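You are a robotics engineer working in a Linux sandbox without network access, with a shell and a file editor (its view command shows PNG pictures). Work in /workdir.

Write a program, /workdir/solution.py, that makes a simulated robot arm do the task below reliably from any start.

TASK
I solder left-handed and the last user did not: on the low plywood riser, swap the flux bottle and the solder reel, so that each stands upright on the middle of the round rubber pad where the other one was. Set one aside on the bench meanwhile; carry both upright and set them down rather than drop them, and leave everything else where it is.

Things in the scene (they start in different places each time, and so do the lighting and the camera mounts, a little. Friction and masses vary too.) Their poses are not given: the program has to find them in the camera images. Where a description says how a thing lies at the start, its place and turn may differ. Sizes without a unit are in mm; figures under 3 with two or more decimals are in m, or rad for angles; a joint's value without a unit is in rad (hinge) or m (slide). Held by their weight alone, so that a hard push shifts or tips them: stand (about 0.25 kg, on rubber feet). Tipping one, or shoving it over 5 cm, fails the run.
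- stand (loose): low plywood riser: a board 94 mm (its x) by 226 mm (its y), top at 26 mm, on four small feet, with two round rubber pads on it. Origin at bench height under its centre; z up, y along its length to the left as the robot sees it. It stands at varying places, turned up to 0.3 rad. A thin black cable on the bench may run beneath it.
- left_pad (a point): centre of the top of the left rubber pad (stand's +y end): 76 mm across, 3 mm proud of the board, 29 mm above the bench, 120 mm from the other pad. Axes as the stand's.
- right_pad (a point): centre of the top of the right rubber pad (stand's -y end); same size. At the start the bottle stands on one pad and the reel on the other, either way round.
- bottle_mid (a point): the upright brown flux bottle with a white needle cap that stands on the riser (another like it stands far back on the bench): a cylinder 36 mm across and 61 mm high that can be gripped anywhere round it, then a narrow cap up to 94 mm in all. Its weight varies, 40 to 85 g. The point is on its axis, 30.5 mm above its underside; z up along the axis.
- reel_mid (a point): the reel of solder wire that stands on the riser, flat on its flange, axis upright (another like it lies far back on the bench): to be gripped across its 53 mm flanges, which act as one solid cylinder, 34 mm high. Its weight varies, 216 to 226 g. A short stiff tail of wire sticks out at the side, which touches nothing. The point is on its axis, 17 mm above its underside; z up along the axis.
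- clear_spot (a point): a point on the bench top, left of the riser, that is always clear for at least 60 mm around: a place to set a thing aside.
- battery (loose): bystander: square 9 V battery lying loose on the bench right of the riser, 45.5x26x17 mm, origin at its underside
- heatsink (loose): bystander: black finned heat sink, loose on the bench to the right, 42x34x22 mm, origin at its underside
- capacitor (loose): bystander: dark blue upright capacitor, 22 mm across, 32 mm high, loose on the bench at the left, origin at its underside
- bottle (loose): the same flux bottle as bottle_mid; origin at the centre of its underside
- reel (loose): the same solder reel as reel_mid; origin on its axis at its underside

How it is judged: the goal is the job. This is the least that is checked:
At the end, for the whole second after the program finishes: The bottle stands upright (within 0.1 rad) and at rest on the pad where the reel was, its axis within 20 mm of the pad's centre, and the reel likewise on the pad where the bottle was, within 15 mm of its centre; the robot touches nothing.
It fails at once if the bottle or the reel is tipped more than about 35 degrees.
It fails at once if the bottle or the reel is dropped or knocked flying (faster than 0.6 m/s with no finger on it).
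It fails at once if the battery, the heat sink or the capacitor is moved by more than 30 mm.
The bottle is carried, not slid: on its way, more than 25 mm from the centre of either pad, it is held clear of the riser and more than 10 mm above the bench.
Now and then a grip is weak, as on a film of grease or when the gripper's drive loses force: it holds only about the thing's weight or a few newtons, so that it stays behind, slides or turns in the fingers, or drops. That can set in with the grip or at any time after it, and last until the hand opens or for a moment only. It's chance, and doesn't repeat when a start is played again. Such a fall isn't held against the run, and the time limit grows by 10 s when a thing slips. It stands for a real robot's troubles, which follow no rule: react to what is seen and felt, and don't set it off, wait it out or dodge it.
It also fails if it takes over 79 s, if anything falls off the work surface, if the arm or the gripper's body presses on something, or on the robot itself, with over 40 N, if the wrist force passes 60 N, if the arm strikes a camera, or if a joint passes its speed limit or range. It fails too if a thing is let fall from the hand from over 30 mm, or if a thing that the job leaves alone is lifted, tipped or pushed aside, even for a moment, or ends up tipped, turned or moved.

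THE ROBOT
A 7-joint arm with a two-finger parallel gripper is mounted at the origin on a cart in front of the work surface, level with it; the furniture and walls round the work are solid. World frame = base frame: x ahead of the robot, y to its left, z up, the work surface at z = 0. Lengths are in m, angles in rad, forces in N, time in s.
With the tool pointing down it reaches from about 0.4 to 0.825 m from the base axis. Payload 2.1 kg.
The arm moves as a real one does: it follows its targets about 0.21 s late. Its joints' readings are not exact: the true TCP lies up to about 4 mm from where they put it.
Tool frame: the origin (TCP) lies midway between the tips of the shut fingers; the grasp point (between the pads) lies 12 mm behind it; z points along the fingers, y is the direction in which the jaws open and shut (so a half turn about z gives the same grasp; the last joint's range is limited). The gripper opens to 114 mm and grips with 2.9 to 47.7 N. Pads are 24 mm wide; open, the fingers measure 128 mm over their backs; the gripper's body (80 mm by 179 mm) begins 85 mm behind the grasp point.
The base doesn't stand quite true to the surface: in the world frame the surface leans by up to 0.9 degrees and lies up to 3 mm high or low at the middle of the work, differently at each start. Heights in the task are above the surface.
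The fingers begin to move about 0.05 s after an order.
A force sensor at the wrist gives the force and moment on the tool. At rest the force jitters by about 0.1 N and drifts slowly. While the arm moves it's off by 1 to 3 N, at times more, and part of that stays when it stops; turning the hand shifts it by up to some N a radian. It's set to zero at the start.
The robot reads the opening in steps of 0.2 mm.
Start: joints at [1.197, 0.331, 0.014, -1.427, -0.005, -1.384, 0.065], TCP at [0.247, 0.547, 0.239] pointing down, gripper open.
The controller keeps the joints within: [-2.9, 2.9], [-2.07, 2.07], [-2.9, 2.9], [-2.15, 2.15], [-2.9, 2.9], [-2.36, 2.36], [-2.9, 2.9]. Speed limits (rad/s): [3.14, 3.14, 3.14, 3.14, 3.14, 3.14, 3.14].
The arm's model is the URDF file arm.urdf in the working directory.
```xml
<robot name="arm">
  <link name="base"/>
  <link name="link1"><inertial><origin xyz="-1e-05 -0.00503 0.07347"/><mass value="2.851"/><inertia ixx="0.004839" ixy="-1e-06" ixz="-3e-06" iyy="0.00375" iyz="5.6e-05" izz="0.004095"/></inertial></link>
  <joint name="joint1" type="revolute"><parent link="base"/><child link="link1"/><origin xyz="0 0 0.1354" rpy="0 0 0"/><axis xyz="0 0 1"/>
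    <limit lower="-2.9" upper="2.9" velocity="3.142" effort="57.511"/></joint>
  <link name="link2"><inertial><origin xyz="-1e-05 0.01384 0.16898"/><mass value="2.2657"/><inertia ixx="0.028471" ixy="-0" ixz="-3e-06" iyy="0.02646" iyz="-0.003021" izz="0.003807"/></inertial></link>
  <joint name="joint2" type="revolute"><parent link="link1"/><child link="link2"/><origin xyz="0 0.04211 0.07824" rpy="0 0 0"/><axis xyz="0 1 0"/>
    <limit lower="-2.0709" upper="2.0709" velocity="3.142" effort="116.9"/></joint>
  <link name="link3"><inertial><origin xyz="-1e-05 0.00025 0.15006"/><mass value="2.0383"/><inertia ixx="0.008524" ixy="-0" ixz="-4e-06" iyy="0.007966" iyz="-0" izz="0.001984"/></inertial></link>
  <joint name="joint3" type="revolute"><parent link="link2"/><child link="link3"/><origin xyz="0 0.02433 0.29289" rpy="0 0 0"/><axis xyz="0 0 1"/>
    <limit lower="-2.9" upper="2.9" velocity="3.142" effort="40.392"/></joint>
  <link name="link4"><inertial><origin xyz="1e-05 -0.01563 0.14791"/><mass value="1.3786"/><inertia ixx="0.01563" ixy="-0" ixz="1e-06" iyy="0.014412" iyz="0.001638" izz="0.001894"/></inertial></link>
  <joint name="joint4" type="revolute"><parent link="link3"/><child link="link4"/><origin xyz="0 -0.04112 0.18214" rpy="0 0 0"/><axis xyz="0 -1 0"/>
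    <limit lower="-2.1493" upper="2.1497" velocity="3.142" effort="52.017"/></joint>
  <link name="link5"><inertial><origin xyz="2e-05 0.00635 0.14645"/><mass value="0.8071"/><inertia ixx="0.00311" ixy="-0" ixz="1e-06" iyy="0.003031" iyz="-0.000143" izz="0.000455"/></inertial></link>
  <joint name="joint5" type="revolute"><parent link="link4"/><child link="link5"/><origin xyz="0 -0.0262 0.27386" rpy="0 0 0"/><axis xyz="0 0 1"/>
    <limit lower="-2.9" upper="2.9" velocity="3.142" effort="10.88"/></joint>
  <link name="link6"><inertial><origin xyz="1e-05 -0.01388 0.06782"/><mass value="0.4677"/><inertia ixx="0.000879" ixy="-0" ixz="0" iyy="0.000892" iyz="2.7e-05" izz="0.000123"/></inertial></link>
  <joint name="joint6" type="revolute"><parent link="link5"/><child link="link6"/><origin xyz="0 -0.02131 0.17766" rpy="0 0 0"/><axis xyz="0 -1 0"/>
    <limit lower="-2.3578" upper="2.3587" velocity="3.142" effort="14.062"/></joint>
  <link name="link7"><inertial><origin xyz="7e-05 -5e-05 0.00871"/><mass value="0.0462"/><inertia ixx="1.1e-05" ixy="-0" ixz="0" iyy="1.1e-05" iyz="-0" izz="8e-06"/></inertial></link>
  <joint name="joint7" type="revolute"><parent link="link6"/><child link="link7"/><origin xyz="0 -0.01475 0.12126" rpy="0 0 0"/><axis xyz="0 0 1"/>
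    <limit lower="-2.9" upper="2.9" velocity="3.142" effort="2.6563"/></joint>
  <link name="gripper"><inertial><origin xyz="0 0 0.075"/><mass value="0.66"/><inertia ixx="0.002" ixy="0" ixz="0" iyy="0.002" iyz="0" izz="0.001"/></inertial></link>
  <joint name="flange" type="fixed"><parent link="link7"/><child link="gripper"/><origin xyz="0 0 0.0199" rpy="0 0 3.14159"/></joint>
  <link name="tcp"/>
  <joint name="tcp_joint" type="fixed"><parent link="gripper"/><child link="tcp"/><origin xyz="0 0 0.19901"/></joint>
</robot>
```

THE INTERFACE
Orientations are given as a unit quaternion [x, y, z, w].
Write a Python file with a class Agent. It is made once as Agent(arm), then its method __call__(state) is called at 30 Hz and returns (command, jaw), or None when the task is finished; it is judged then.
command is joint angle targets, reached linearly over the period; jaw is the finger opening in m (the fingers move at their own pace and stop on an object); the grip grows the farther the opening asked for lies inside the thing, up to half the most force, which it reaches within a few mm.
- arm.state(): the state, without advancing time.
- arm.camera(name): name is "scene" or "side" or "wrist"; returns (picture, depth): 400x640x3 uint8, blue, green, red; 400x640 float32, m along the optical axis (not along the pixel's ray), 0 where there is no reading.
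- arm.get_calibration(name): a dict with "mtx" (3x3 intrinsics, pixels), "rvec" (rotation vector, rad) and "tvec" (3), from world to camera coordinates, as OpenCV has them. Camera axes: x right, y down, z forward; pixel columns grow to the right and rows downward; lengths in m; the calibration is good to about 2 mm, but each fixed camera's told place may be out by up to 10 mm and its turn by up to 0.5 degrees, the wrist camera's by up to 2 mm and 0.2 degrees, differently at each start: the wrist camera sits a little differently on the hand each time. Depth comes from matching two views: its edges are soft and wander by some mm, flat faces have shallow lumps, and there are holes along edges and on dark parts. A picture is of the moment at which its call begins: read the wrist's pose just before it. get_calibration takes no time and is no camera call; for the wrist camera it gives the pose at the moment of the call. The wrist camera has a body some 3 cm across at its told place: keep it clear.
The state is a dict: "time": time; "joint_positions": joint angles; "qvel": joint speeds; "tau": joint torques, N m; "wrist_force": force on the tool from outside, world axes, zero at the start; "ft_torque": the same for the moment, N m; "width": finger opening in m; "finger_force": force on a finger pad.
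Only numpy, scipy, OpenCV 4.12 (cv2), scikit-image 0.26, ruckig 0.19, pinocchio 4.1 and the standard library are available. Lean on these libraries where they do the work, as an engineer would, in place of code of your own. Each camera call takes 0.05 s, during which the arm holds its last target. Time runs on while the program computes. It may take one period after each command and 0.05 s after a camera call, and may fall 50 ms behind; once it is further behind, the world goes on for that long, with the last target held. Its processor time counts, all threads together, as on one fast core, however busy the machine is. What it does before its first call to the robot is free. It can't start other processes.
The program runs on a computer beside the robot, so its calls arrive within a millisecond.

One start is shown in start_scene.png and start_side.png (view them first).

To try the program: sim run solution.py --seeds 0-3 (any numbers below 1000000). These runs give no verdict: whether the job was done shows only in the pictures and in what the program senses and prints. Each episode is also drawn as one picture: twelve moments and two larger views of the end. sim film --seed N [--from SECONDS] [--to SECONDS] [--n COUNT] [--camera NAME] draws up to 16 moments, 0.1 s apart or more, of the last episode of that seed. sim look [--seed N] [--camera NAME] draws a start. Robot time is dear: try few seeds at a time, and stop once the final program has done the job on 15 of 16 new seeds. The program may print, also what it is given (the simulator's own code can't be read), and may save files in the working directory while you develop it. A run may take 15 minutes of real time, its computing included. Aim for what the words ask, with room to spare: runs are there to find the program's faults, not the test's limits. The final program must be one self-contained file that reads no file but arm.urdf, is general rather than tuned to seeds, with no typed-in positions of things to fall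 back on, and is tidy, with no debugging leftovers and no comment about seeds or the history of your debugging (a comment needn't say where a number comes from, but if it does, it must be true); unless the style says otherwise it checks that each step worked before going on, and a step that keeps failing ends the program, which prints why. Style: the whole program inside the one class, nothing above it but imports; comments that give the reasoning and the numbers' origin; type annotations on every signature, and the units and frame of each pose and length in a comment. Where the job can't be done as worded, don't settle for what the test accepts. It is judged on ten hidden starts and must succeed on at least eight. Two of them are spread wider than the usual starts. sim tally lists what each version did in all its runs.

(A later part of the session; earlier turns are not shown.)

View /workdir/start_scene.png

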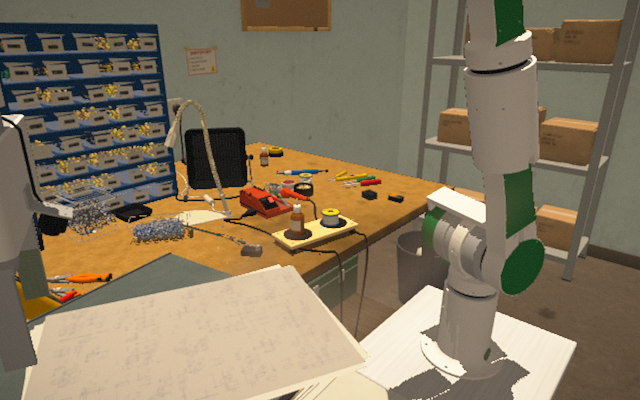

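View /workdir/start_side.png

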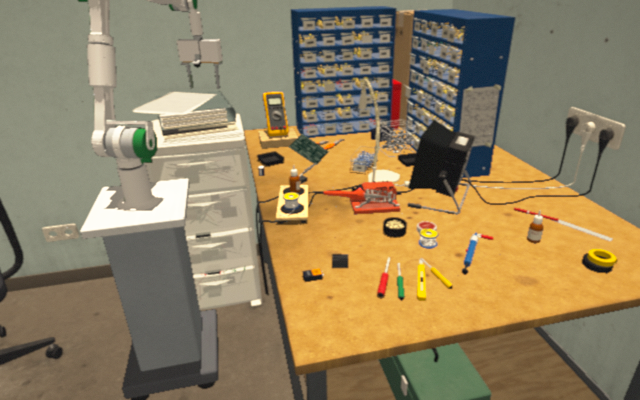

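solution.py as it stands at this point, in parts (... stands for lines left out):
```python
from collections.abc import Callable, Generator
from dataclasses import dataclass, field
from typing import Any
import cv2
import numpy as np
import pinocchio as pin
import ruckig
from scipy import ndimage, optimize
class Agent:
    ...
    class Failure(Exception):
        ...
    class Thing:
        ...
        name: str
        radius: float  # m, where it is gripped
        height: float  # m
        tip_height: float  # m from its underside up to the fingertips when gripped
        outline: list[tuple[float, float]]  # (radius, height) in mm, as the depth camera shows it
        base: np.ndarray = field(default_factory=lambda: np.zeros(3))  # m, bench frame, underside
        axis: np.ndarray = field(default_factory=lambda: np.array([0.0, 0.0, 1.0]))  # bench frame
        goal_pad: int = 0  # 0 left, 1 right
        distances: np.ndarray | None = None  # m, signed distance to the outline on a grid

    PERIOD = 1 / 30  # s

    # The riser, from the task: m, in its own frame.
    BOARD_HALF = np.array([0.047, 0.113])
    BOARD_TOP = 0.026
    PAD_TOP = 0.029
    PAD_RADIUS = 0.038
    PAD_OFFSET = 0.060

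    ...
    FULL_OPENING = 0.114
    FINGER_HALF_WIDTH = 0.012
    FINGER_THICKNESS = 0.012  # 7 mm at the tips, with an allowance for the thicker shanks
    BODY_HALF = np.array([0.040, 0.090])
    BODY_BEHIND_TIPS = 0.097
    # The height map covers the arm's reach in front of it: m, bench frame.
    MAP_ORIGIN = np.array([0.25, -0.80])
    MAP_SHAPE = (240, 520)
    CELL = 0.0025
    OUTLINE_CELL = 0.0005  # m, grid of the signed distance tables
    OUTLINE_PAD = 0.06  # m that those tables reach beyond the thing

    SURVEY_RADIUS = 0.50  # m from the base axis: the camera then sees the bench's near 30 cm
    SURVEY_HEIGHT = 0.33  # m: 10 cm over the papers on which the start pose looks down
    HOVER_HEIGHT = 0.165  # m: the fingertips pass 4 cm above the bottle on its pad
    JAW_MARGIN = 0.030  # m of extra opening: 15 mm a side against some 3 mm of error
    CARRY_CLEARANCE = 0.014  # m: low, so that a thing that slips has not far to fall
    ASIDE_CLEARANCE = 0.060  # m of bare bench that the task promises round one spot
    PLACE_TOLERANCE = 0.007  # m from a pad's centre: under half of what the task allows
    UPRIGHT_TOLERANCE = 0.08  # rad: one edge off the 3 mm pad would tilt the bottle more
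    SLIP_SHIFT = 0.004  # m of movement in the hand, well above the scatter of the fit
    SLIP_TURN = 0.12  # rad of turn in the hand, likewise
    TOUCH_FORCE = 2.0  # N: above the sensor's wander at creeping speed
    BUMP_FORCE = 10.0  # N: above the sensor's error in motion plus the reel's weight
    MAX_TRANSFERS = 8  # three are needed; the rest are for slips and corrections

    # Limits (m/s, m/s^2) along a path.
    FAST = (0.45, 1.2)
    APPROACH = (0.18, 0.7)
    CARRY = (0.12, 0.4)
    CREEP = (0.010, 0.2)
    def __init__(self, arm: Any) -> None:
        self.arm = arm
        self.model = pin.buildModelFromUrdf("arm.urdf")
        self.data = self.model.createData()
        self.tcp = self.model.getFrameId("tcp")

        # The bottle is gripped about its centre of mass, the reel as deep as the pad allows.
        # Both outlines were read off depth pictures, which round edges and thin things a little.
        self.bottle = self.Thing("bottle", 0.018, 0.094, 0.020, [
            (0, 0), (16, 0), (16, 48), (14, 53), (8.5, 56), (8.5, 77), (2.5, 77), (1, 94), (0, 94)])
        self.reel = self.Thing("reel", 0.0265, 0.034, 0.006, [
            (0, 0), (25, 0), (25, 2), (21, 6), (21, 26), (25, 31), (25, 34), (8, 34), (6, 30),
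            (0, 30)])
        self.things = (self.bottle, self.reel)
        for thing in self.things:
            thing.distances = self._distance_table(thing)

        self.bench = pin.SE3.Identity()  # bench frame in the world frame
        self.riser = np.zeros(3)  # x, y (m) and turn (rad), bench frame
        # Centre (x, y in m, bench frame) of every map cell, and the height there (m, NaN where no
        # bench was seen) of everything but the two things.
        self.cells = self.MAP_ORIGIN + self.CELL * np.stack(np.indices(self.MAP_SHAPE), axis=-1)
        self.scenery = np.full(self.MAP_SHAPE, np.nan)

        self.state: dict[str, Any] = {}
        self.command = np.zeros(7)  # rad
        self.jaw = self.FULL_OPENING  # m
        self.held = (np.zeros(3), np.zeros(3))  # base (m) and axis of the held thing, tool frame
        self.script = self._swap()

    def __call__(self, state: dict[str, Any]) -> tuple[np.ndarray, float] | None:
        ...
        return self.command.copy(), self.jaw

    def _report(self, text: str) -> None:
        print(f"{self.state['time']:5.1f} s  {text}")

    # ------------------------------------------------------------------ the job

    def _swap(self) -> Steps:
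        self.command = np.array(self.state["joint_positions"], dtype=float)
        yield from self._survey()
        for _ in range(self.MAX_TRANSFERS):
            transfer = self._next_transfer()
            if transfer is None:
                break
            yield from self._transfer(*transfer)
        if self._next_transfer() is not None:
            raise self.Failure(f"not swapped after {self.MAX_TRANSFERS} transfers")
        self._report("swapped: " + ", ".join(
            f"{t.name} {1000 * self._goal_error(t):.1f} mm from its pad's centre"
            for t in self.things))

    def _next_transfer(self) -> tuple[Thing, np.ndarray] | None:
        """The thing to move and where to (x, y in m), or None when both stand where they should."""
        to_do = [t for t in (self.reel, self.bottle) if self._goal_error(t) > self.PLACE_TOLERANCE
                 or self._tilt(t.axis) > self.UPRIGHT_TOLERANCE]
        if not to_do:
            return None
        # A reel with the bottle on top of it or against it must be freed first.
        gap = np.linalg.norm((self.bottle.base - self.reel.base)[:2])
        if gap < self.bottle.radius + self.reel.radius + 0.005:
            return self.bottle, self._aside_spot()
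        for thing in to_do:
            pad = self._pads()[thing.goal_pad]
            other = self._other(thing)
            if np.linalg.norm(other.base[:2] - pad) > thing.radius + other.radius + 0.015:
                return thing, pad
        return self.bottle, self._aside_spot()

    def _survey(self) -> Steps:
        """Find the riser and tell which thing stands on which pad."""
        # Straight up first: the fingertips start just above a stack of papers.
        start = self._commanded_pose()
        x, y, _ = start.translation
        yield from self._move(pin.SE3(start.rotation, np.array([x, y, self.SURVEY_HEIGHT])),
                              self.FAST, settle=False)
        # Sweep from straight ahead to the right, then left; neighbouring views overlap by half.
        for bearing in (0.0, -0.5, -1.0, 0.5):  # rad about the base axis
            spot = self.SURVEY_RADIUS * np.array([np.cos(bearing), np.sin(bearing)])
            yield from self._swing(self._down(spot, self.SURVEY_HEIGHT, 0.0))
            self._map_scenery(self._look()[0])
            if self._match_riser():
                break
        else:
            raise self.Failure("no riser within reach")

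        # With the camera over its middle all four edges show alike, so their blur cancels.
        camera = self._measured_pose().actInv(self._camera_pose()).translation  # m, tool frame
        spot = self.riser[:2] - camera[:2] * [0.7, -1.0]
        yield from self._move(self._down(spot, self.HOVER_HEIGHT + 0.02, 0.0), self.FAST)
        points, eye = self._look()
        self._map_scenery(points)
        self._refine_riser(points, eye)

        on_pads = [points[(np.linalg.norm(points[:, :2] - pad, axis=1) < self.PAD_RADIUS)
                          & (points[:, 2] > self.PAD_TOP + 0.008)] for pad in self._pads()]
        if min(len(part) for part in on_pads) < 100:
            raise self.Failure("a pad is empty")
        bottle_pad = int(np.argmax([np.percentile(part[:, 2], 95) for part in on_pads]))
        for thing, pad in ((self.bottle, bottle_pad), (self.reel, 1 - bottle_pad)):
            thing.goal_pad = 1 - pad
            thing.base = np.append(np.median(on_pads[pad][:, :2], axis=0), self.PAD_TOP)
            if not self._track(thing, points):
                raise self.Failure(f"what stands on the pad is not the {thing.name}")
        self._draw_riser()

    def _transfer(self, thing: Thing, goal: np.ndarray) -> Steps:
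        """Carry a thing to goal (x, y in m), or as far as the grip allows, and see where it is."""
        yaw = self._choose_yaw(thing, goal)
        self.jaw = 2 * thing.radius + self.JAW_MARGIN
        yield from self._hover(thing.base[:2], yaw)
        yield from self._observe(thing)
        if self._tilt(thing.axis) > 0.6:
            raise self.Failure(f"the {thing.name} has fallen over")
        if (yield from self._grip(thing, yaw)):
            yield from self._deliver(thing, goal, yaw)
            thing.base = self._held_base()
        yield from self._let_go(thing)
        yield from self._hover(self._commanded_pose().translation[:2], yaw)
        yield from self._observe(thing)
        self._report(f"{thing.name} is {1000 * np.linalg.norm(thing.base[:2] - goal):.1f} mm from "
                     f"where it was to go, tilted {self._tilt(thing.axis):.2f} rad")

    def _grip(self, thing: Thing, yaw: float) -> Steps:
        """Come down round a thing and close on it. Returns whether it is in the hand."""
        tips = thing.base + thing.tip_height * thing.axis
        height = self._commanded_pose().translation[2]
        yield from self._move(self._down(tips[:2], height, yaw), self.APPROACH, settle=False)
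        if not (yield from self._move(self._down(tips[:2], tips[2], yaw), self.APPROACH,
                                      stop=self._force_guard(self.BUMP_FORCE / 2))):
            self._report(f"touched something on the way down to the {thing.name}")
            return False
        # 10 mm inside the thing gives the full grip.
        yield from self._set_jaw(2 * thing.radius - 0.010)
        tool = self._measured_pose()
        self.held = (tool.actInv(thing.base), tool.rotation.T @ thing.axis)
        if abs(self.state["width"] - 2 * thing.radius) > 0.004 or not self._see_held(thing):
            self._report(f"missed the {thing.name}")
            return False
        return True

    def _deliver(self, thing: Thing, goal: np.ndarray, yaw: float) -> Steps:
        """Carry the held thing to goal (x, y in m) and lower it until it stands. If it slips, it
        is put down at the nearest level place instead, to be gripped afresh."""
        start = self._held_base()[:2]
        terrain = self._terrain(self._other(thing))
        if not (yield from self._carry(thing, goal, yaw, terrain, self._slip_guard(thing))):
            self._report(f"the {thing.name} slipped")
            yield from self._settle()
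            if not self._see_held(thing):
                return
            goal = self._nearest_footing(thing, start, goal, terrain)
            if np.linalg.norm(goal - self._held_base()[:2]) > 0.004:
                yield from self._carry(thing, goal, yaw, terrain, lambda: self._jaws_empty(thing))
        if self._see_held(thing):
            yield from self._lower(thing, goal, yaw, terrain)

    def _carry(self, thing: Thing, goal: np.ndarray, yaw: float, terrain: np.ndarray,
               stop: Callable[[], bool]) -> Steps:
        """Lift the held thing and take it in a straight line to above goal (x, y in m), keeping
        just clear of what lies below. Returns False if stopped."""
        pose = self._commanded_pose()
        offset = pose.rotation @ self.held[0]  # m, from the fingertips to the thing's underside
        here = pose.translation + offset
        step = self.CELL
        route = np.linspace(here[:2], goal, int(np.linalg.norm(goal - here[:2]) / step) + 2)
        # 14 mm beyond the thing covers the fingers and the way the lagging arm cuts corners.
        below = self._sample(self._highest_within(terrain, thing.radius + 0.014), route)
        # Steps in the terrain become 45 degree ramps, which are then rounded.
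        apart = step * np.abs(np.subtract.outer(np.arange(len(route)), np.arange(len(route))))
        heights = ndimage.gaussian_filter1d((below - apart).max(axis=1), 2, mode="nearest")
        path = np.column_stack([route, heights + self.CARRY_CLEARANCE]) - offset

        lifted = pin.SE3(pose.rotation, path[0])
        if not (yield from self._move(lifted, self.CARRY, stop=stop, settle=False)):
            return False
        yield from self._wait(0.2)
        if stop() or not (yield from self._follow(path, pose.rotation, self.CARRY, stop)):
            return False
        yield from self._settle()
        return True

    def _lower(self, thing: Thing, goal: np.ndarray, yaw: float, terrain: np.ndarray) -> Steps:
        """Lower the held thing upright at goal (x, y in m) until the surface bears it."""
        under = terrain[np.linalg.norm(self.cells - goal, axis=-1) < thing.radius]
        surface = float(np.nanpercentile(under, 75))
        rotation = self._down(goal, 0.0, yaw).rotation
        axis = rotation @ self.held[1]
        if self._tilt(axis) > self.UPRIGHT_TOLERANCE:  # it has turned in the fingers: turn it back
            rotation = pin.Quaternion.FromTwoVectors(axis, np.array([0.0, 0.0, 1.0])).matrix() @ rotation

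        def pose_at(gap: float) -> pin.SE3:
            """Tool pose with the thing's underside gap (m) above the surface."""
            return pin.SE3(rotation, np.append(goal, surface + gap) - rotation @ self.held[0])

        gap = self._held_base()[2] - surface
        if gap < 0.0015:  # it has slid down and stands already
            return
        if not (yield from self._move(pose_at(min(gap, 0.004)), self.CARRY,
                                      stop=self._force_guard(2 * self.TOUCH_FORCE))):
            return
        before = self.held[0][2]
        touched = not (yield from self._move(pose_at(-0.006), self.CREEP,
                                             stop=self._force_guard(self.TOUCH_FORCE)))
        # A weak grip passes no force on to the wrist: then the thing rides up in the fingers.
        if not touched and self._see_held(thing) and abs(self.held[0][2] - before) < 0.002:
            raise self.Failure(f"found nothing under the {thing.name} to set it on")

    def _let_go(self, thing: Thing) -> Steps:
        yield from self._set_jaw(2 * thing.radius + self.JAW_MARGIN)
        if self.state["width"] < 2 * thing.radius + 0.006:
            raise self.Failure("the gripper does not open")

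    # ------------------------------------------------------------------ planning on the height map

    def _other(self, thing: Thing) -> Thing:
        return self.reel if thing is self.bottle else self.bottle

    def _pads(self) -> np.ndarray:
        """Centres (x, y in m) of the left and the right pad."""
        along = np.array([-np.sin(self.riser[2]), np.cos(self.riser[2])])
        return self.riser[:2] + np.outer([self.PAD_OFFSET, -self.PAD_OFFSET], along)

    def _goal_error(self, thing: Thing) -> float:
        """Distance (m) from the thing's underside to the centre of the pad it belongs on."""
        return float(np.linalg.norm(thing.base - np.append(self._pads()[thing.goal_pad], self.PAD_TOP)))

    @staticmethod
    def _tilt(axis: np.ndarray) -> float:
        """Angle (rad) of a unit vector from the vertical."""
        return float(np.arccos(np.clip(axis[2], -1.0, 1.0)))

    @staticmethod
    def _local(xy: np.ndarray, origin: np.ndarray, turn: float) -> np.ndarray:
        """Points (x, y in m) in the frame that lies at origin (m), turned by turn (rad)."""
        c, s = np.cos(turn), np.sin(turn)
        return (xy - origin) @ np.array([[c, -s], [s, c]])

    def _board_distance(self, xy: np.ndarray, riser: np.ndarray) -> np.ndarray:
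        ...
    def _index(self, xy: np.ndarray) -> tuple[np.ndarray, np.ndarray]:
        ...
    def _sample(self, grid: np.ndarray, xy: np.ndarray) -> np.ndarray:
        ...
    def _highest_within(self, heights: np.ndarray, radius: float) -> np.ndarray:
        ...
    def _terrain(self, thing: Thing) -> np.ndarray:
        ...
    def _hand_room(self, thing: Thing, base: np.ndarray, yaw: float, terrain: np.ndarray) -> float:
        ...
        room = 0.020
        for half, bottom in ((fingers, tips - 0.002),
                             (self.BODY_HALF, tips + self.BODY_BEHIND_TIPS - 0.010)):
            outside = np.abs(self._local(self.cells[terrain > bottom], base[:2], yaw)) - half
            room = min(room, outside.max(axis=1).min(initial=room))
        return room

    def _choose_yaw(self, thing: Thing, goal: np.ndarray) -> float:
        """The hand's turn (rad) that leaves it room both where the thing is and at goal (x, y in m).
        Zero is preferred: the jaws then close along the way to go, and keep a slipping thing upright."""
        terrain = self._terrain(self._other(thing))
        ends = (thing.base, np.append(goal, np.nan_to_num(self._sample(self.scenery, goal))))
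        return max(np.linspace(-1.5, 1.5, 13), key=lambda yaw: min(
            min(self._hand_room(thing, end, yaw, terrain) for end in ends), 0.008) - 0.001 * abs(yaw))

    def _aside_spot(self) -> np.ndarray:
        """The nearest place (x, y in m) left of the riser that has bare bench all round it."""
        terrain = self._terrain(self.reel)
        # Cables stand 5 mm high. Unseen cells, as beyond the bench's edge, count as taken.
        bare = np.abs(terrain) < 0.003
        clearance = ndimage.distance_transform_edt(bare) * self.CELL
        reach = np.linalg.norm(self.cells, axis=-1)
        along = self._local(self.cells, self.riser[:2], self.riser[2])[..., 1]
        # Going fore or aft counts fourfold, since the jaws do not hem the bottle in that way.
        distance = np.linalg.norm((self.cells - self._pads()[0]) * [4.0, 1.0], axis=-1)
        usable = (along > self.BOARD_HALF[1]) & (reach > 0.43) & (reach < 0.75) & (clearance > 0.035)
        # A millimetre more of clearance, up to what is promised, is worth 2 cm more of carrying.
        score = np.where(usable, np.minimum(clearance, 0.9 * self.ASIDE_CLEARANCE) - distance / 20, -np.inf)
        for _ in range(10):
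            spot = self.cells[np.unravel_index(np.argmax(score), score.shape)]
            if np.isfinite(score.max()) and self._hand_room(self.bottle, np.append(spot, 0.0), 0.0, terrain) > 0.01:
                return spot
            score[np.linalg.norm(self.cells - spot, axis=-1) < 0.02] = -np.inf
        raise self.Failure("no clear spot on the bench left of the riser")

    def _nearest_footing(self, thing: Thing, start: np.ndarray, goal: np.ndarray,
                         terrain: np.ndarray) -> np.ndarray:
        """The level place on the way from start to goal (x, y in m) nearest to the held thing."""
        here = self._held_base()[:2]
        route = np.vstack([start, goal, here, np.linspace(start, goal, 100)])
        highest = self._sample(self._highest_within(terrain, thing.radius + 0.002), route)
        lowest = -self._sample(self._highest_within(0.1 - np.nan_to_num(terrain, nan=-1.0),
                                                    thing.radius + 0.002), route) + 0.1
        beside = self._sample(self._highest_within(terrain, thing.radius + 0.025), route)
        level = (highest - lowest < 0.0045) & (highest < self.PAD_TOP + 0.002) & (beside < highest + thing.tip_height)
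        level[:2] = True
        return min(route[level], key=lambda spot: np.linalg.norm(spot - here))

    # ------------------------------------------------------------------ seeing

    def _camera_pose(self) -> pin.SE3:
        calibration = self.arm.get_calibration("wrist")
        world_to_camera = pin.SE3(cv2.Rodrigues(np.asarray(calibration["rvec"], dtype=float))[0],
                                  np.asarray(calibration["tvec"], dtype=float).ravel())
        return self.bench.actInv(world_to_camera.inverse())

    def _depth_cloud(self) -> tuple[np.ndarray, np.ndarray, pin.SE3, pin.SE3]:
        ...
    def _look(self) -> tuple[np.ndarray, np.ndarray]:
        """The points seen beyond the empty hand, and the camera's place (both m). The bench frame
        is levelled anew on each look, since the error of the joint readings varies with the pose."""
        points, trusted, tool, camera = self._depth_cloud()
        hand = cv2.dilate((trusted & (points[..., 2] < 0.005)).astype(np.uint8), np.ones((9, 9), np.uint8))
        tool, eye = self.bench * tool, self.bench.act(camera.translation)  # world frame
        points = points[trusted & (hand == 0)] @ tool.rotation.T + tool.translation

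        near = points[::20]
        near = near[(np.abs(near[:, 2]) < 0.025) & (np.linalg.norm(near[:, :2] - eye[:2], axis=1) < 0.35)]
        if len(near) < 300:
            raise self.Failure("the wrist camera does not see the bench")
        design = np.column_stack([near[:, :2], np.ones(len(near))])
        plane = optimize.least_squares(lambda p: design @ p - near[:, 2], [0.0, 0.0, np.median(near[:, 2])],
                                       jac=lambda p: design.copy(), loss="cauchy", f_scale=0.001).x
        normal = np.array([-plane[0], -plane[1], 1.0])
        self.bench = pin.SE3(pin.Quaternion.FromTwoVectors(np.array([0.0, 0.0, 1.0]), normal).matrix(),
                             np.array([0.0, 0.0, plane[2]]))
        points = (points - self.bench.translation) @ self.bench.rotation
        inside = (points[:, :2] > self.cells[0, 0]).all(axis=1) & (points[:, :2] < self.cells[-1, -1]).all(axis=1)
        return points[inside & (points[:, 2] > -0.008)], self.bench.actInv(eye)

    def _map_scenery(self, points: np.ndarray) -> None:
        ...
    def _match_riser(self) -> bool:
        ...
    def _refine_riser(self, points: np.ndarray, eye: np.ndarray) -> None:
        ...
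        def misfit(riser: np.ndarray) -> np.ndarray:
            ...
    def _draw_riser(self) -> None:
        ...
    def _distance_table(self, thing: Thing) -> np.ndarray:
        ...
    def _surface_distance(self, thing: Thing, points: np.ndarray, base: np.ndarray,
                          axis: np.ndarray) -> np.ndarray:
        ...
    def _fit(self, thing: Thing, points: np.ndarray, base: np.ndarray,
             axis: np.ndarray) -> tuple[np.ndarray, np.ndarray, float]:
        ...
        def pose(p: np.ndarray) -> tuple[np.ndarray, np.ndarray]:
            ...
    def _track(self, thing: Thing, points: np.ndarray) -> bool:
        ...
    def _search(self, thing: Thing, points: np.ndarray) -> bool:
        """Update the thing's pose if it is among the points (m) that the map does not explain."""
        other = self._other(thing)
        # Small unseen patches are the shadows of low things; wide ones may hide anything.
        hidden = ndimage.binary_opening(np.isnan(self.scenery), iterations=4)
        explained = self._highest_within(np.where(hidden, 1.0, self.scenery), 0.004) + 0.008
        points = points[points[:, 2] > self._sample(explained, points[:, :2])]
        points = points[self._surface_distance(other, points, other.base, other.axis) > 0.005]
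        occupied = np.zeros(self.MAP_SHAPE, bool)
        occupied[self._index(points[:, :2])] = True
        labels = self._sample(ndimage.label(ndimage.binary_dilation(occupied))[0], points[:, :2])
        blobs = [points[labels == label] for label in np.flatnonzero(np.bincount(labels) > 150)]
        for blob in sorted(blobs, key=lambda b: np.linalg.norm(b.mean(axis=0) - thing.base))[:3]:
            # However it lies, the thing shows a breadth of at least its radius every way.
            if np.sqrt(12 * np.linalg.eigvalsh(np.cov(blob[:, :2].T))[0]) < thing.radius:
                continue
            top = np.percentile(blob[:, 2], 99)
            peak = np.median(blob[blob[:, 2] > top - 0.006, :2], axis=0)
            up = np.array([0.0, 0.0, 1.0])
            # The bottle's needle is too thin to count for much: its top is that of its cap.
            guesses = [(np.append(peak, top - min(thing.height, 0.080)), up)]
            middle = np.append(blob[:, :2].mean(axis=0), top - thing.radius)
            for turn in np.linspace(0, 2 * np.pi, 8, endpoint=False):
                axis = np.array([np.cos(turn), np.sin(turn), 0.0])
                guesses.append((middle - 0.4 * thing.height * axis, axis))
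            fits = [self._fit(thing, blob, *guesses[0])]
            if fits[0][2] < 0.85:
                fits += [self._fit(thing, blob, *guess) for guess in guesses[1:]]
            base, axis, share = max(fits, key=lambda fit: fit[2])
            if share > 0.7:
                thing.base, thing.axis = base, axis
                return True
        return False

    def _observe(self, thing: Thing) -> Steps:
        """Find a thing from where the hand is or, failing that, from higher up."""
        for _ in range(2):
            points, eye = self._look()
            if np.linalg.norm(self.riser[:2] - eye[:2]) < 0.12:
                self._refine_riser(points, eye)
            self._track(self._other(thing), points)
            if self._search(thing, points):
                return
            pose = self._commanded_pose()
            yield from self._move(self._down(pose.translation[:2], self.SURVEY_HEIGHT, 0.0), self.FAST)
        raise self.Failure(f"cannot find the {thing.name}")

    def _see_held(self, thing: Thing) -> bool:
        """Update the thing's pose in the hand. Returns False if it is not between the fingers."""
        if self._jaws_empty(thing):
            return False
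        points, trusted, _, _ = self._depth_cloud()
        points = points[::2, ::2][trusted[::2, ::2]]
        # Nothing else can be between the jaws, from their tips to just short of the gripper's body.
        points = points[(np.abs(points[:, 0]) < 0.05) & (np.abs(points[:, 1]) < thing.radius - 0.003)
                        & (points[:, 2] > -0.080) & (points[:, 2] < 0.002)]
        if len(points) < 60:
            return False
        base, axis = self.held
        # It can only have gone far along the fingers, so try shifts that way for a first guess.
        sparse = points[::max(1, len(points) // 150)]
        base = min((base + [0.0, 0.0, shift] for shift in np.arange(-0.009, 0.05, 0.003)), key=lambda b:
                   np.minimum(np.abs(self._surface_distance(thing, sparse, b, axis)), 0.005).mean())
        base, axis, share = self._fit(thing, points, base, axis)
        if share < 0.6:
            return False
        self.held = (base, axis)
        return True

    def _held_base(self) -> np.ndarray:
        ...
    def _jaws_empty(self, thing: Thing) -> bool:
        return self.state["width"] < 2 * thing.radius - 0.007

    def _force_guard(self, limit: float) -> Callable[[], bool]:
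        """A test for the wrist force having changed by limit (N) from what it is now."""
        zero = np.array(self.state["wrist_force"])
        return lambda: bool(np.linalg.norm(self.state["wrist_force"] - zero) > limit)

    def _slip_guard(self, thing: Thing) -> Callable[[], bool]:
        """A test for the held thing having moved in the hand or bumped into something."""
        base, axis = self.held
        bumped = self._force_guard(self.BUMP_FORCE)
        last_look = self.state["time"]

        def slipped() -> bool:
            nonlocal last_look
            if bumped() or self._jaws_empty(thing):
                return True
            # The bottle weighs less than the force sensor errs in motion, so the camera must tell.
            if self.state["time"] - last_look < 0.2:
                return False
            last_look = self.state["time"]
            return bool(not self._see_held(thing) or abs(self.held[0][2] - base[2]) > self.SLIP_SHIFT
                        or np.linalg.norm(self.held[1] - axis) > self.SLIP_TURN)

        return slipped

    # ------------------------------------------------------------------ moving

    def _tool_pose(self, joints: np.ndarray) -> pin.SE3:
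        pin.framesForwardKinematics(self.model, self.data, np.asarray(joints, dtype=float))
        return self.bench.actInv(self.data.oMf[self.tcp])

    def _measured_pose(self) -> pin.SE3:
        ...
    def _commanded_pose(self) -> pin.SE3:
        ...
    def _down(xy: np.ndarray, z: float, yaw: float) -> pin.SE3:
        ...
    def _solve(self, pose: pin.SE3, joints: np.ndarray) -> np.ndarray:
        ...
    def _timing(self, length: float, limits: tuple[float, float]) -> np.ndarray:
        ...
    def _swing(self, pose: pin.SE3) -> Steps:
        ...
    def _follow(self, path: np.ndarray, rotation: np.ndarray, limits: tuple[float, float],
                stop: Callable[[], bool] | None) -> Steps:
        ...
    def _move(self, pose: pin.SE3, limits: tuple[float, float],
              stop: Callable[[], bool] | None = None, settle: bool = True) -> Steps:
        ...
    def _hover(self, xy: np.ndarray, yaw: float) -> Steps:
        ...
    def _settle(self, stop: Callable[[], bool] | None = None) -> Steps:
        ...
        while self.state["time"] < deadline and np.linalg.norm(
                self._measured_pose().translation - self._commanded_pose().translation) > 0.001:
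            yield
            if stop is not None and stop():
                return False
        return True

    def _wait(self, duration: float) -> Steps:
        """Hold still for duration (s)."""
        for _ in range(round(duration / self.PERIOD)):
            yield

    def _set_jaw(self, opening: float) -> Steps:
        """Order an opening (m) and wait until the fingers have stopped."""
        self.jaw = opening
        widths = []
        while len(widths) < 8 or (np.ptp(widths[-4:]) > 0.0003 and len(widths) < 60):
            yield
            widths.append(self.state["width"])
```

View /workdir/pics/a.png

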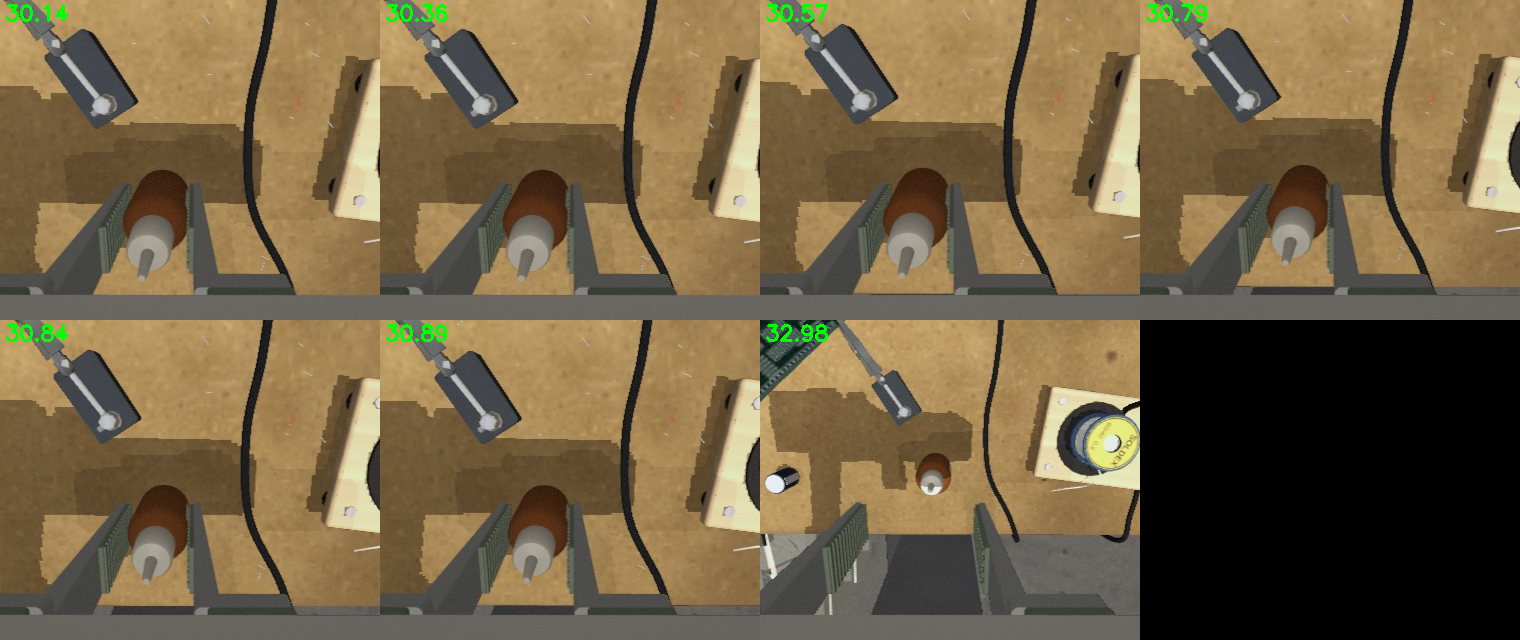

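```bash
cd /workdir; python - <<'E'
s=open('solution.py').read()
def rep(a,b):
    global s
    assert s.count(a)==1,a
    s=s.replace(a,b)
def between(a,b,new):
    global s
    i=s.index(a);j=s.index(b,i);s=s[:i]+new+s[j:]
rep("""        goal_pad: int = 0  # 0 left, 1 right
""","""        goal_pad: int = 0  # 0 left, 1 right
        in_last_look: bool = False
""")
rep("0.094, 0.020, [","0.094, 0.016, [")
rep("""    TOUCH_FORCE =""","""    FIRM_GRIP = 12.0  # N on a pad: half of what a sound grip gives
    TOUCH_FORCE =""")
rep("""    CREEP =""","""    LOWER = (0.06, 0.4)
    CREEP =""")
between("    def _swap(","    def _survey(",'''    def _swap(self) -> Steps:
        self.command = np.array(self.state["joint_positions"], dtype=float)
        yield from self._survey()
        transfers = 0
        while (transfer := self._next_transfer()) is not None:
            transfers += 1
            if transfers > self.MAX_TRANSFERS:
                raise self.Failure(f"not swapped after {self.MAX_TRANSFERS} transfers")
            yield from self._transfer(*transfer)
            # Before calling it done, make sure of a thing that the last look did not show.
            for thing in self.things:
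                if self._in_place(thing) and self._in_place(self._other(thing)) and not thing.in_last_look:
                    yield from self._hover(thing.base[:2], 0.0)
                    yield from self._observe(thing)
        self._report("swapped: " + ", ".join(
            f"{t.name} {1000 * self._goal_error(t):.1f} mm from its pad's centre"
            for t in self.things))

    def _next_transfer(self) -> tuple[Thing, np.ndarray] | None:
        """The thing to move and where to (x, y in m), or None when both stand where they should."""
        to_do = [thing for thing in (self.reel, self.bottle) if not self._in_place(thing)]
        if not to_do:
            return None
        apart = self.bottle.radius + self.reel.radius + 0.012  # m between axes: a finger fits in
        hemmed_in = np.linalg.norm((self.bottle.base - self.reel.base)[:2]) < apart
        for thing in to_do:
            pad = self._pads()[thing.goal_pad]
            pad_free = np.linalg.norm(self._other(thing).base[:2] - pad) > apart
            # After a slip the bottle may stand on the reel or against it; then it must go first.
            if pad_free and not (thing is self.reel and hemmed_in):
                return thing, pad
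        return self.bottle, self._aside_spot()

''')
rep("""        spot = self.riser[:2] - camera[:2] * [0.7, -1.0]
""","""        # Seven tenths of the camera's forward offset suffice, and spare the elbow's range.
        spot = self.riser[:2] - camera[:2] * [0.7, -1.0]
        spot *= max(1.0, self.REACH[0] / np.linalg.norm(spot))
""")
rep("""        self._map_scenery(points)
        self._refine_riser(points, eye)
""","""        self._map_scenery(points)
        if not self._match_riser():
            raise self.Failure("from close by, what was found is not the riser")
        self._refine_riser(points, eye)
""")
rep("""    SURVEY_RADIUS =""","""    REACH = (0.42, 0.78)  # m from the base axis, a little inside what the arm can do
    SURVEY_RADIUS =""")
between("    def _transfer(","    # ------------------------------------------------------------------ planning",'''    def _transfer(self, thing: Thing, goal: np.ndarray) -> Steps:
        """Carry a thing to goal (x, y in m), or as far as the grip allows, and see where it is."""
        yaw = self._choose_yaw(thing, goal)
        self.jaw = self._opening(thing, yaw)
        yield from self._hover(thing.base[:2], yaw)
        yield from self._observe(thing)
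        if self._tilt(thing.axis) > self.FALLEN:
            raise self.Failure(f"the {thing.name} has fallen over")
        if (yield from self._grip(thing, yaw)):
            yield from self._deliver(thing, goal, yaw)
            thing.base = self._held_base()
        opening = self._opening(thing, yaw)
        yield from self._set_jaw(opening)
        if self.state["width"] < 2 * thing.radius + 0.002:
            raise self.Failure("the gripper does not open")
        yield from self._hover(self._commanded_pose().translation[:2], yaw)
        yield from self._observe(thing)
        self._report(f"{thing.name} is {1000 * np.linalg.norm(thing.base[:2] - goal):.1f} mm from "
                     f"where it was to go, tilted {self._tilt(thing.axis):.2f} rad")

    def _grip(self, thing: Thing, yaw: float) -> Steps:
        """Come down round a thing and close on it. Returns whether it is firmly in the hand."""
        tips = thing.base + thing.tip_height * thing.axis
        height = self._commanded_pose().translation[2]
        yield from self._move(self._down(tips[:2], height, yaw), self.APPROACH, settle=False)
        if not (yield from self._move(self._down(tips[:2], tips[2], yaw), self.APPROACH,
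                                      stop=self._force_guard(self.BUMP_FORCE))):
            self._report(f"touched something on the way down to the {thing.name}")
            return False
        # 10 mm inside the thing gives the full grip.
        yield from self._set_jaw(2 * thing.radius - 0.010)
        tool = self._measured_pose()
        self.held = (tool.actInv(thing.base), tool.rotation.T @ thing.axis)
        if abs(self.state["width"] - 2 * thing.radius) > 0.004 or not self._see_held(thing):
            self._report(f"missed the {thing.name}")
            return False
        if self.state["finger_force"] < self.FIRM_GRIP:
            self._report(f"the grip on the {thing.name} is weak")
            return False
        return True

    def _deliver(self, thing: Thing, goal: np.ndarray, yaw: float) -> Steps:
        """Carry the held thing to goal (x, y in m) and lower it until it stands. If the grip fails,
        it is put down at the nearest safe place instead, to be gripped afresh."""
        start = self._held_base()[:2]
        terrain = self._terrain(self._other(thing))
        if not (yield from self._carry(thing, goal, terrain, self.CARRY_CLEARANCE,
                                       self._slip_guard(thing))):
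            self._report(f"the grip on the {thing.name} is failing "
                         f"({self.state['finger_force']:.1f} N on a pad)")
            yield from self._settle()
            if not self._see_held(thing):
                return
            goal = self._nearest_footing(thing, start, goal, terrain)
            if np.linalg.norm(goal - self._held_base()[:2]) > 0.002:
                # Lifting any higher would only draw the fingers further off it.
                yield from self._carry(thing, goal, terrain, 0.004, lambda: self._jaws_empty(thing))
        yield from self._lower(thing, goal, yaw, terrain)

    def _carry(self, thing: Thing, goal: np.ndarray, terrain: np.ndarray, clearance: float,
               stop: Callable[[], bool]) -> Steps:
        """Lift the held thing and take it in a straight line to above goal (x, y in m), keeping it
        clearance (m) above the terrain's heights (m). Returns False if stop() cut it short."""
        pose = self._commanded_pose()
        offset = pose.rotation @ self.held[0]  # m, from the fingertips to the thing's underside
        here = pose.translation + offset
        route = np.linspace(here[:2], goal, int(np.linalg.norm(goal - here[:2]) / self.CELL) + 2)
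        # 10 mm round the thing covers the fingers. A further 10 mm along the way covers a joint
        # that sticks as it reverses, which makes the hand climb late.
        below = self._sample(self._highest_within(terrain, thing.radius + 0.010), route)
        below = ndimage.maximum_filter1d(below, 2 * round(0.010 / self.CELL) + 1)
        # Steps in the terrain become 45 degree ramps, which are then rounded.
        ramps = below - np.linalg.norm(route[:, None] - route, axis=-1)
        heights = ndimage.gaussian_filter1d(ramps.max(axis=1), 2, mode="nearest")
        path = np.column_stack([route, heights + clearance]) - offset

        if not (yield from self._move(pin.SE3(pose.rotation, path[0]), self.CARRY, stop=stop)):
            return False
        if (yield from self._follow(path, pose.rotation, self.CARRY, stop)):
            yield from self._settle()
            return True
        # About half of the arm's lag is dead time, so it can stop half way to its target.
        self.command = (self.command + self.state["joint_positions"]) / 2
        return False

    def _lower(self, thing: Thing, goal: np.ndarray, yaw: float, terrain: np.ndarray) -> Steps:
        """Lower the held thing upright at goal (x, y in m) until the surface bears it."""
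        under = terrain[np.linalg.norm(self.cells - goal, axis=-1) < thing.radius]
        surface = float(np.nanpercentile(under, 90))
        for _ in range(4):  # once more for each time that it slips on the way down
            if not self._see_held(thing):
                return
            gap = self._held_base()[2] - surface
            if gap < 0.0015:  # it has slid down and stands already
                return
            if gap < 0.007:
                break
            yield from self._move(self._set_down_pose(np.append(goal, surface + 0.004), yaw),
                                  self.LOWER, stop=self._slip_guard(thing))
            yield from self._settle()
        # A weak grip passes no force on to the wrist: then the thing rides up in the fingers.
        touched, rode_up = self._force_guard(self.TOUCH_FORCE), self._slip_guard(thing)
        if (yield from self._move(self._set_down_pose(np.append(goal, surface - 0.012), yaw),
                                  self.CREEP, stop=lambda: touched() or rode_up())):
            raise self.Failure(f"found nothing under the {thing.name} to set it on")

    def _set_down_pose(self, base: np.ndarray, yaw: float) -> pin.SE3:
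        """Tool pose that has the held thing upright with its underside's centre at base (m)."""
        rotation = self._down(base[:2], 0.0, yaw).rotation
        axis = rotation @ self.held[1]
        if self._tilt(axis) > self.UPRIGHT_TOLERANCE:  # it sits askew in the fingers
            rotation = pin.Quaternion.FromTwoVectors(axis, self.UP).matrix() @ rotation
        return pin.SE3(rotation, base - rotation @ self.held[0])

''')
rep("""    SLIP_SHIFT =""","""    FALLEN = 0.6  # rad: beyond this a thing cannot be gripped from above and set upright
    SLIP_SHIFT =""")
rep("    BUMP_FORCE = 10.0  # N: above the sensor's error in motion plus the reel's weight","    BUMP_FORCE = 7.0  # N: above the sensor's error in motion plus the reel's weight")
rep("""    PERIOD = 1 / 30  # s
""","""    PERIOD = 1 / 30  # s
    UP = np.array([0.0, 0.0, 1.0])
""")
rep("FromTwoVectors(np.array([0.0, 0.0, 1.0]), normal)","FromTwoVectors(self.UP, normal)")
rep("""            up = np.array([0.0, 0.0, 1.0])
""","")
rep("0.080)), up)]","0.080)), self.UP)]")
rep("""    @staticmethod
    def _tilt(""","""    def _in_place(self, thing: Thing) -> bool:
        return (self._goal_error(thing) < self.PLACE_TOLERANCE
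                and self._tilt(thing.axis) < self.UPRIGHT_TOLERANCE)

    @staticmethod
    def _tilt(""")
rep("""    def _choose_yaw(""","""    def _opening(self, thing: Thing, yaw: float) -> float:
        \"\"\"Jaw opening (m) for coming to or leaving a thing: less than usual where room is short.\"\"\"
        room = self._hand_room(thing, thing.base, yaw, self._terrain(self._other(thing)))
        return 2 * thing.radius + float(np.clip(self.JAW_MARGIN + 2 * room, 0.012, self.JAW_MARGIN))

    def _choose_yaw(""")
rep("""        opening = self._opening(thing, yaw)
        yield from self._set_jaw(opening)
""","""        yield from self._set_jaw(self._opening(thing, yaw))
""")
rep("(reach > 0.43) & (reach < 0.75)","(reach > self.REACH[0]) & (reach < self.REACH[1])")
rep("0.0, terrain) > 0.01:","0.0, terrain) > 0.018:")
between("    def _nearest_footing(","    # ------------------------------------------------------------------ seeing",'''    def _nearest_footing(self, thing: Thing, start: np.ndarray, goal: np.ndarray,
                         terrain: np.ndarray) -> np.ndarray:
        """The place (x, y in m) where the held thing can soonest stand: where it is, or somewhere
        on the way from start to goal (x, y in m)."""
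        here = self._held_base()
        spots = np.vstack([start, goal, here[:2], np.linspace(start, goal, 200)])
        highest = self._sample(self._highest_within(terrain, thing.radius), spots)
        # It stands if its middle is borne, give or take the 3 mm step of a pad.
        depths = -np.nan_to_num(terrain, nan=-1.0)
        lowest = -self._sample(self._highest_within(depths, 0.4 * thing.radius), spots)
        stands = highest - lowest < 0.004
        stands[:2] = True
        # Going down counts too, since a slipping thing may fall that far.
        cost = np.linalg.norm(spots - here[:2], axis=1) + 0.5 * np.abs(here[2] - highest)
        return spots[stands][np.argmin(cost[stands])]

''')
between("    def _observe(","    def _see_held(",'''    def _observe(self, thing: Thing) -> Steps:
        """Find a thing from where the hand is or, failing that, from higher up. The other thing
        and the riser are brought up to date too if they are in good view."""
        other = self._other(thing)
        for _ in range(2):
            points, eye = self._look()
            if np.linalg.norm(self.riser[:2] - eye[:2]) < 0.12:
                self._refine_riser(points, eye)
            in_view = np.linalg.norm(other.base[:2] - eye[:2]) < 0.18
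            other.in_last_look = in_view and self._track(other, points)
            thing.in_last_look = self._search(thing, points)
            if thing.in_last_look:
                if in_view and not other.in_last_look:
                    other.in_last_look = self._search(other, points)
                return
            above = self._commanded_pose().translation[:2]
            yield from self._move(self._down(above, self.SURVEY_HEIGHT, 0.0), self.FAST)
        raise self.Failure(f"cannot find the {thing.name}")

''')
rep('''        """A test for the held thing having moved in the hand or bumped into something."""
        base, axis = self.held
''','''        """A test for the grip giving way, or the held thing moving in it or bumping into something."""
        base, axis = self.held
        was_firm = self.state["finger_force"] >= self.FIRM_GRIP
''')
rep("""            if bumped() or self._jaws_empty(thing):
""","""            weakened = was_firm and self.state["finger_force"] < self.FIRM_GRIP
            if weakened or bumped() or self._jaws_empty(thing):
""")
between("    def _wait(","    def _set_jaw(","")
# the creep must not be ended by a grip that merely weakens while the thing is still aloft
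rep("""        touched, rode_up = self._force_guard(self.TOUCH_FORCE), self._slip_guard(thing)
        if (yield from self._move(self._set_down_pose(np.append(goal, surface - 0.012), yaw),
                                  self.CREEP, stop=lambda: touched() or rode_up())):
            raise""","""        touched, shifted = self._force_guard(self.TOUCH_FORCE), self._shift_guard(thing)
        if (yield from self._move(self._set_down_pose(np.append(goal, surface - 0.012), yaw),
                                  self.CREEP, stop=lambda: touched() or shifted())):
            raise""")
between("    def _slip_guard(","    # ------------------------------------------------------------------ moving",'''    def _shift_guard(self, thing: Thing) -> Callable[[], bool]:
        """A test for the held thing having moved in the hand. The bottle weighs less than the force
        sensor errs in motion, so the camera must tell. It looks every 0.2 s."""
        base, axis = self.held
        last_look = self.state["time"]

        def shifted() -> bool:
            nonlocal last_look
            if self.state["time"] - last_look < 0.2:
                return False
            last_look = self.state["time"]
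            return bool(not self._see_held(thing) or abs(self.held[0][2] - base[2]) > self.SLIP_SHIFT
                        or np.linalg.norm(self.held[1] - axis) > self.SLIP_TURN)

        return shifted

    def _slip_guard(self, thing: Thing) -> Callable[[], bool]:
        """A test for the grip weakening, or the held thing moving in it or bumping into something."""
        firm = self.FIRM_GRIP if self.state["finger_force"] >= self.FIRM_GRIP else 0.0
        bumped, shifted = self._force_guard(self.BUMP_FORCE), self._shift_guard(thing)
        return lambda: (self.state["finger_force"] < firm or self._jaws_empty(thing) or bumped()
                        or shifted())

''')
open('solution.py','w').write(s)
E
cat > dev/inject.py <<'E'

_Logged=Agent
class Agent(_Logged):
    """Dev only: slacken the jaws once in mid-carry, with the finger force masked."""
    def __init__(s,arm):
        super().__init__(arm); s.slack=None; s.done=False; s.carrying=None
        s.case=None
    def _deliver(s,th,goal,yaw):
        s.carrying=th
        yield from super()._deliver(th,goal,yaw)
        s.carrying=None
    def __call__(s,st):
        if s.slack is not None:
            st=dict(st); st['finger_force']=23.8
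        r=super().__call__(st)
        if r is None: return r
        th=s.carrying
        if th is not None and not s.done:
            b=s._held_base(); y=s._local(b[:2],s.riser[:2],s.riser[2])[1]
            ry=s._local(s.reel.base[:2],s.riser[:2],s.riser[2])[1]
            if CASE(s,th,y,ry):
                s.done=True; s.slack=st['width']+0.0009; print('INJECT',st['time'],th.name,b,y,ry)
        if s.slack is not None:
            if r[1]>s.slack: s.slack=None
            else: return r[0],s.slack
        return r
E
cat > dev/inj.sh <<'E'
cd /workdir; (cat solution.py dev/wrap.py dev/inject.py; echo "CASE=lambda s,th,y,ry: $2") > dev/inj_$3.py; sim run dev/inj_$3.py --seeds $1
E
sh dev/inj.sh 0 "th is s.bottle and y>ry-0.03" a; sh dev/inj.sh 1 "th is s.bottle and y>0.108" b;  sh dev/inj.sh 2 "th is s.reel and y<0.02" c; sh dev/inj.sh 3 "th is s.bottle and y>ry+0.015" d
```

```text
seed 0: ran (25.02 s, 0.79 s of it while the program computed)
  peaks (forces smoothed over 0.04 s; joint_speed as a share of its limit): {'wrist_N': 2.48, 'joint_speed': 0.36}
  printed:
    INJECT 10.3083 bottle [ 0.47542893 -0.2270525   0.0780912 ] 0.019900924599580407 0.04872560415794737
     10.6 s  the grip on the bottle is failing (0.0 N on a pad)
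     12.6 s  bottle is 105.9 mm from where it was to go, tilted 1.57 rad
     22.0 s  reel is 1.3 mm from where it was to go, tilted 0.00 rad
     23.4 s  giving up: the bottle has fallen over
    /workdir/data/r_215894116.pkl [ 0.48807676 -0.25181917 -0.29255623]
seed 0 drawn, picture: /workdir/pics/film_19_0.png
1 run
seed 1: ran (26.95 s, 0.92 s of it while the program computed)
  peaks (forces smoothed over 0.04 s; joint_speed as a share of its limit): {'wrist_N': 2.5, 'joint_speed': 0.36}
  printed:
    INJECT 11.3333 bottle [ 0.46200781 -0.22008936  0.07706481] 0.10821892540108347 0.06041042206476447
     11.6 s  the grip on the bottle is failing (0.0 N on a pad)
     13.8 s  bottle is 144.6 mm from where it was to go, tilted 1.57 rad
     23.8 s  reel is 1.0 mm from where it was to go, tilted 0.00 rad
     25.2 s  giving up: the bottle has fallen over
    /workdir/data/r_215974237.pkl [ 0.46632229 -0.33068167  0.26802729]
seed 1 drawn, picture: /workdir/pics/film_20_1.png
1 run
seed 2: ran (46.14 s, 0.88 s of it while the program computed)
  peaks (forces smoothed over 0.04 s; joint_speed as a share of its limit): {'wrist_N': 3.71, 'joint_speed': 0.36}
  printed:
     17.0 s  bottle is 2.1 mm from where it was to go, tilted 0.01 rad
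    INJECT 22.5917 reel [ 0.49642922 -0.35582473  0.04327561] 0.019412170348290694 0.06214651804096385
     22.9 s  the grip on the reel is failing (1.6 N on a pad)
     25.0 s  reel is 39.2 mm from where it was to go, tilted 0.07 rad
     33.5 s  reel is 2.4 mm from where it was to go, tilted 0.00 rad
     44.4 s  bottle is 1.8 mm from where it was to go, tilted 0.01 rad
     44.4 s  swapped: bottle 1.4 mm from its pad's centre, reel 3.7 mm from its pad's centre
    /workdir/data/r_216123494.pkl [ 0.48605445 -0.39919053 -0.23952461]
seed 2 drawn, picture: /workdir/pics/film_21_2.png
1 run
seed 3: ran (33.84 s, 1.62 s of it while the program computed)
  peaks (forces smoothed over 0.04 s; joint_speed as a share of its limit): {'wrist_N': 2.44, 'joint_speed': 0.36}
  printed:
    INJECT 12.175 bottle [ 0.48849811 -0.2724534   0.07736246] 0.0816341261412239 0.06487746101480556
     12.4 s  the grip on the bottle is failing (0.2 N on a pad)
     16.0 s  bottle is 33.4 mm from where it was to go, tilted 1.57 rad
     19.5 s  the grip on the reel is failing (11.8 N on a pad)
     21.6 s  reel is 124.3 mm from where it was to go, tilted 0.01 rad
     30.6 s  reel is 1.6 mm from where it was to go, tilted 0.00 rad
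     32.0 s  giving up: the bottle has fallen over
    /workdir/data/r_216201719.pkl [ 0.49099618 -0.35466339  0.04816106]
seed 3 drawn, picture: /workdir/pics/film_22_3.png
1 run
```

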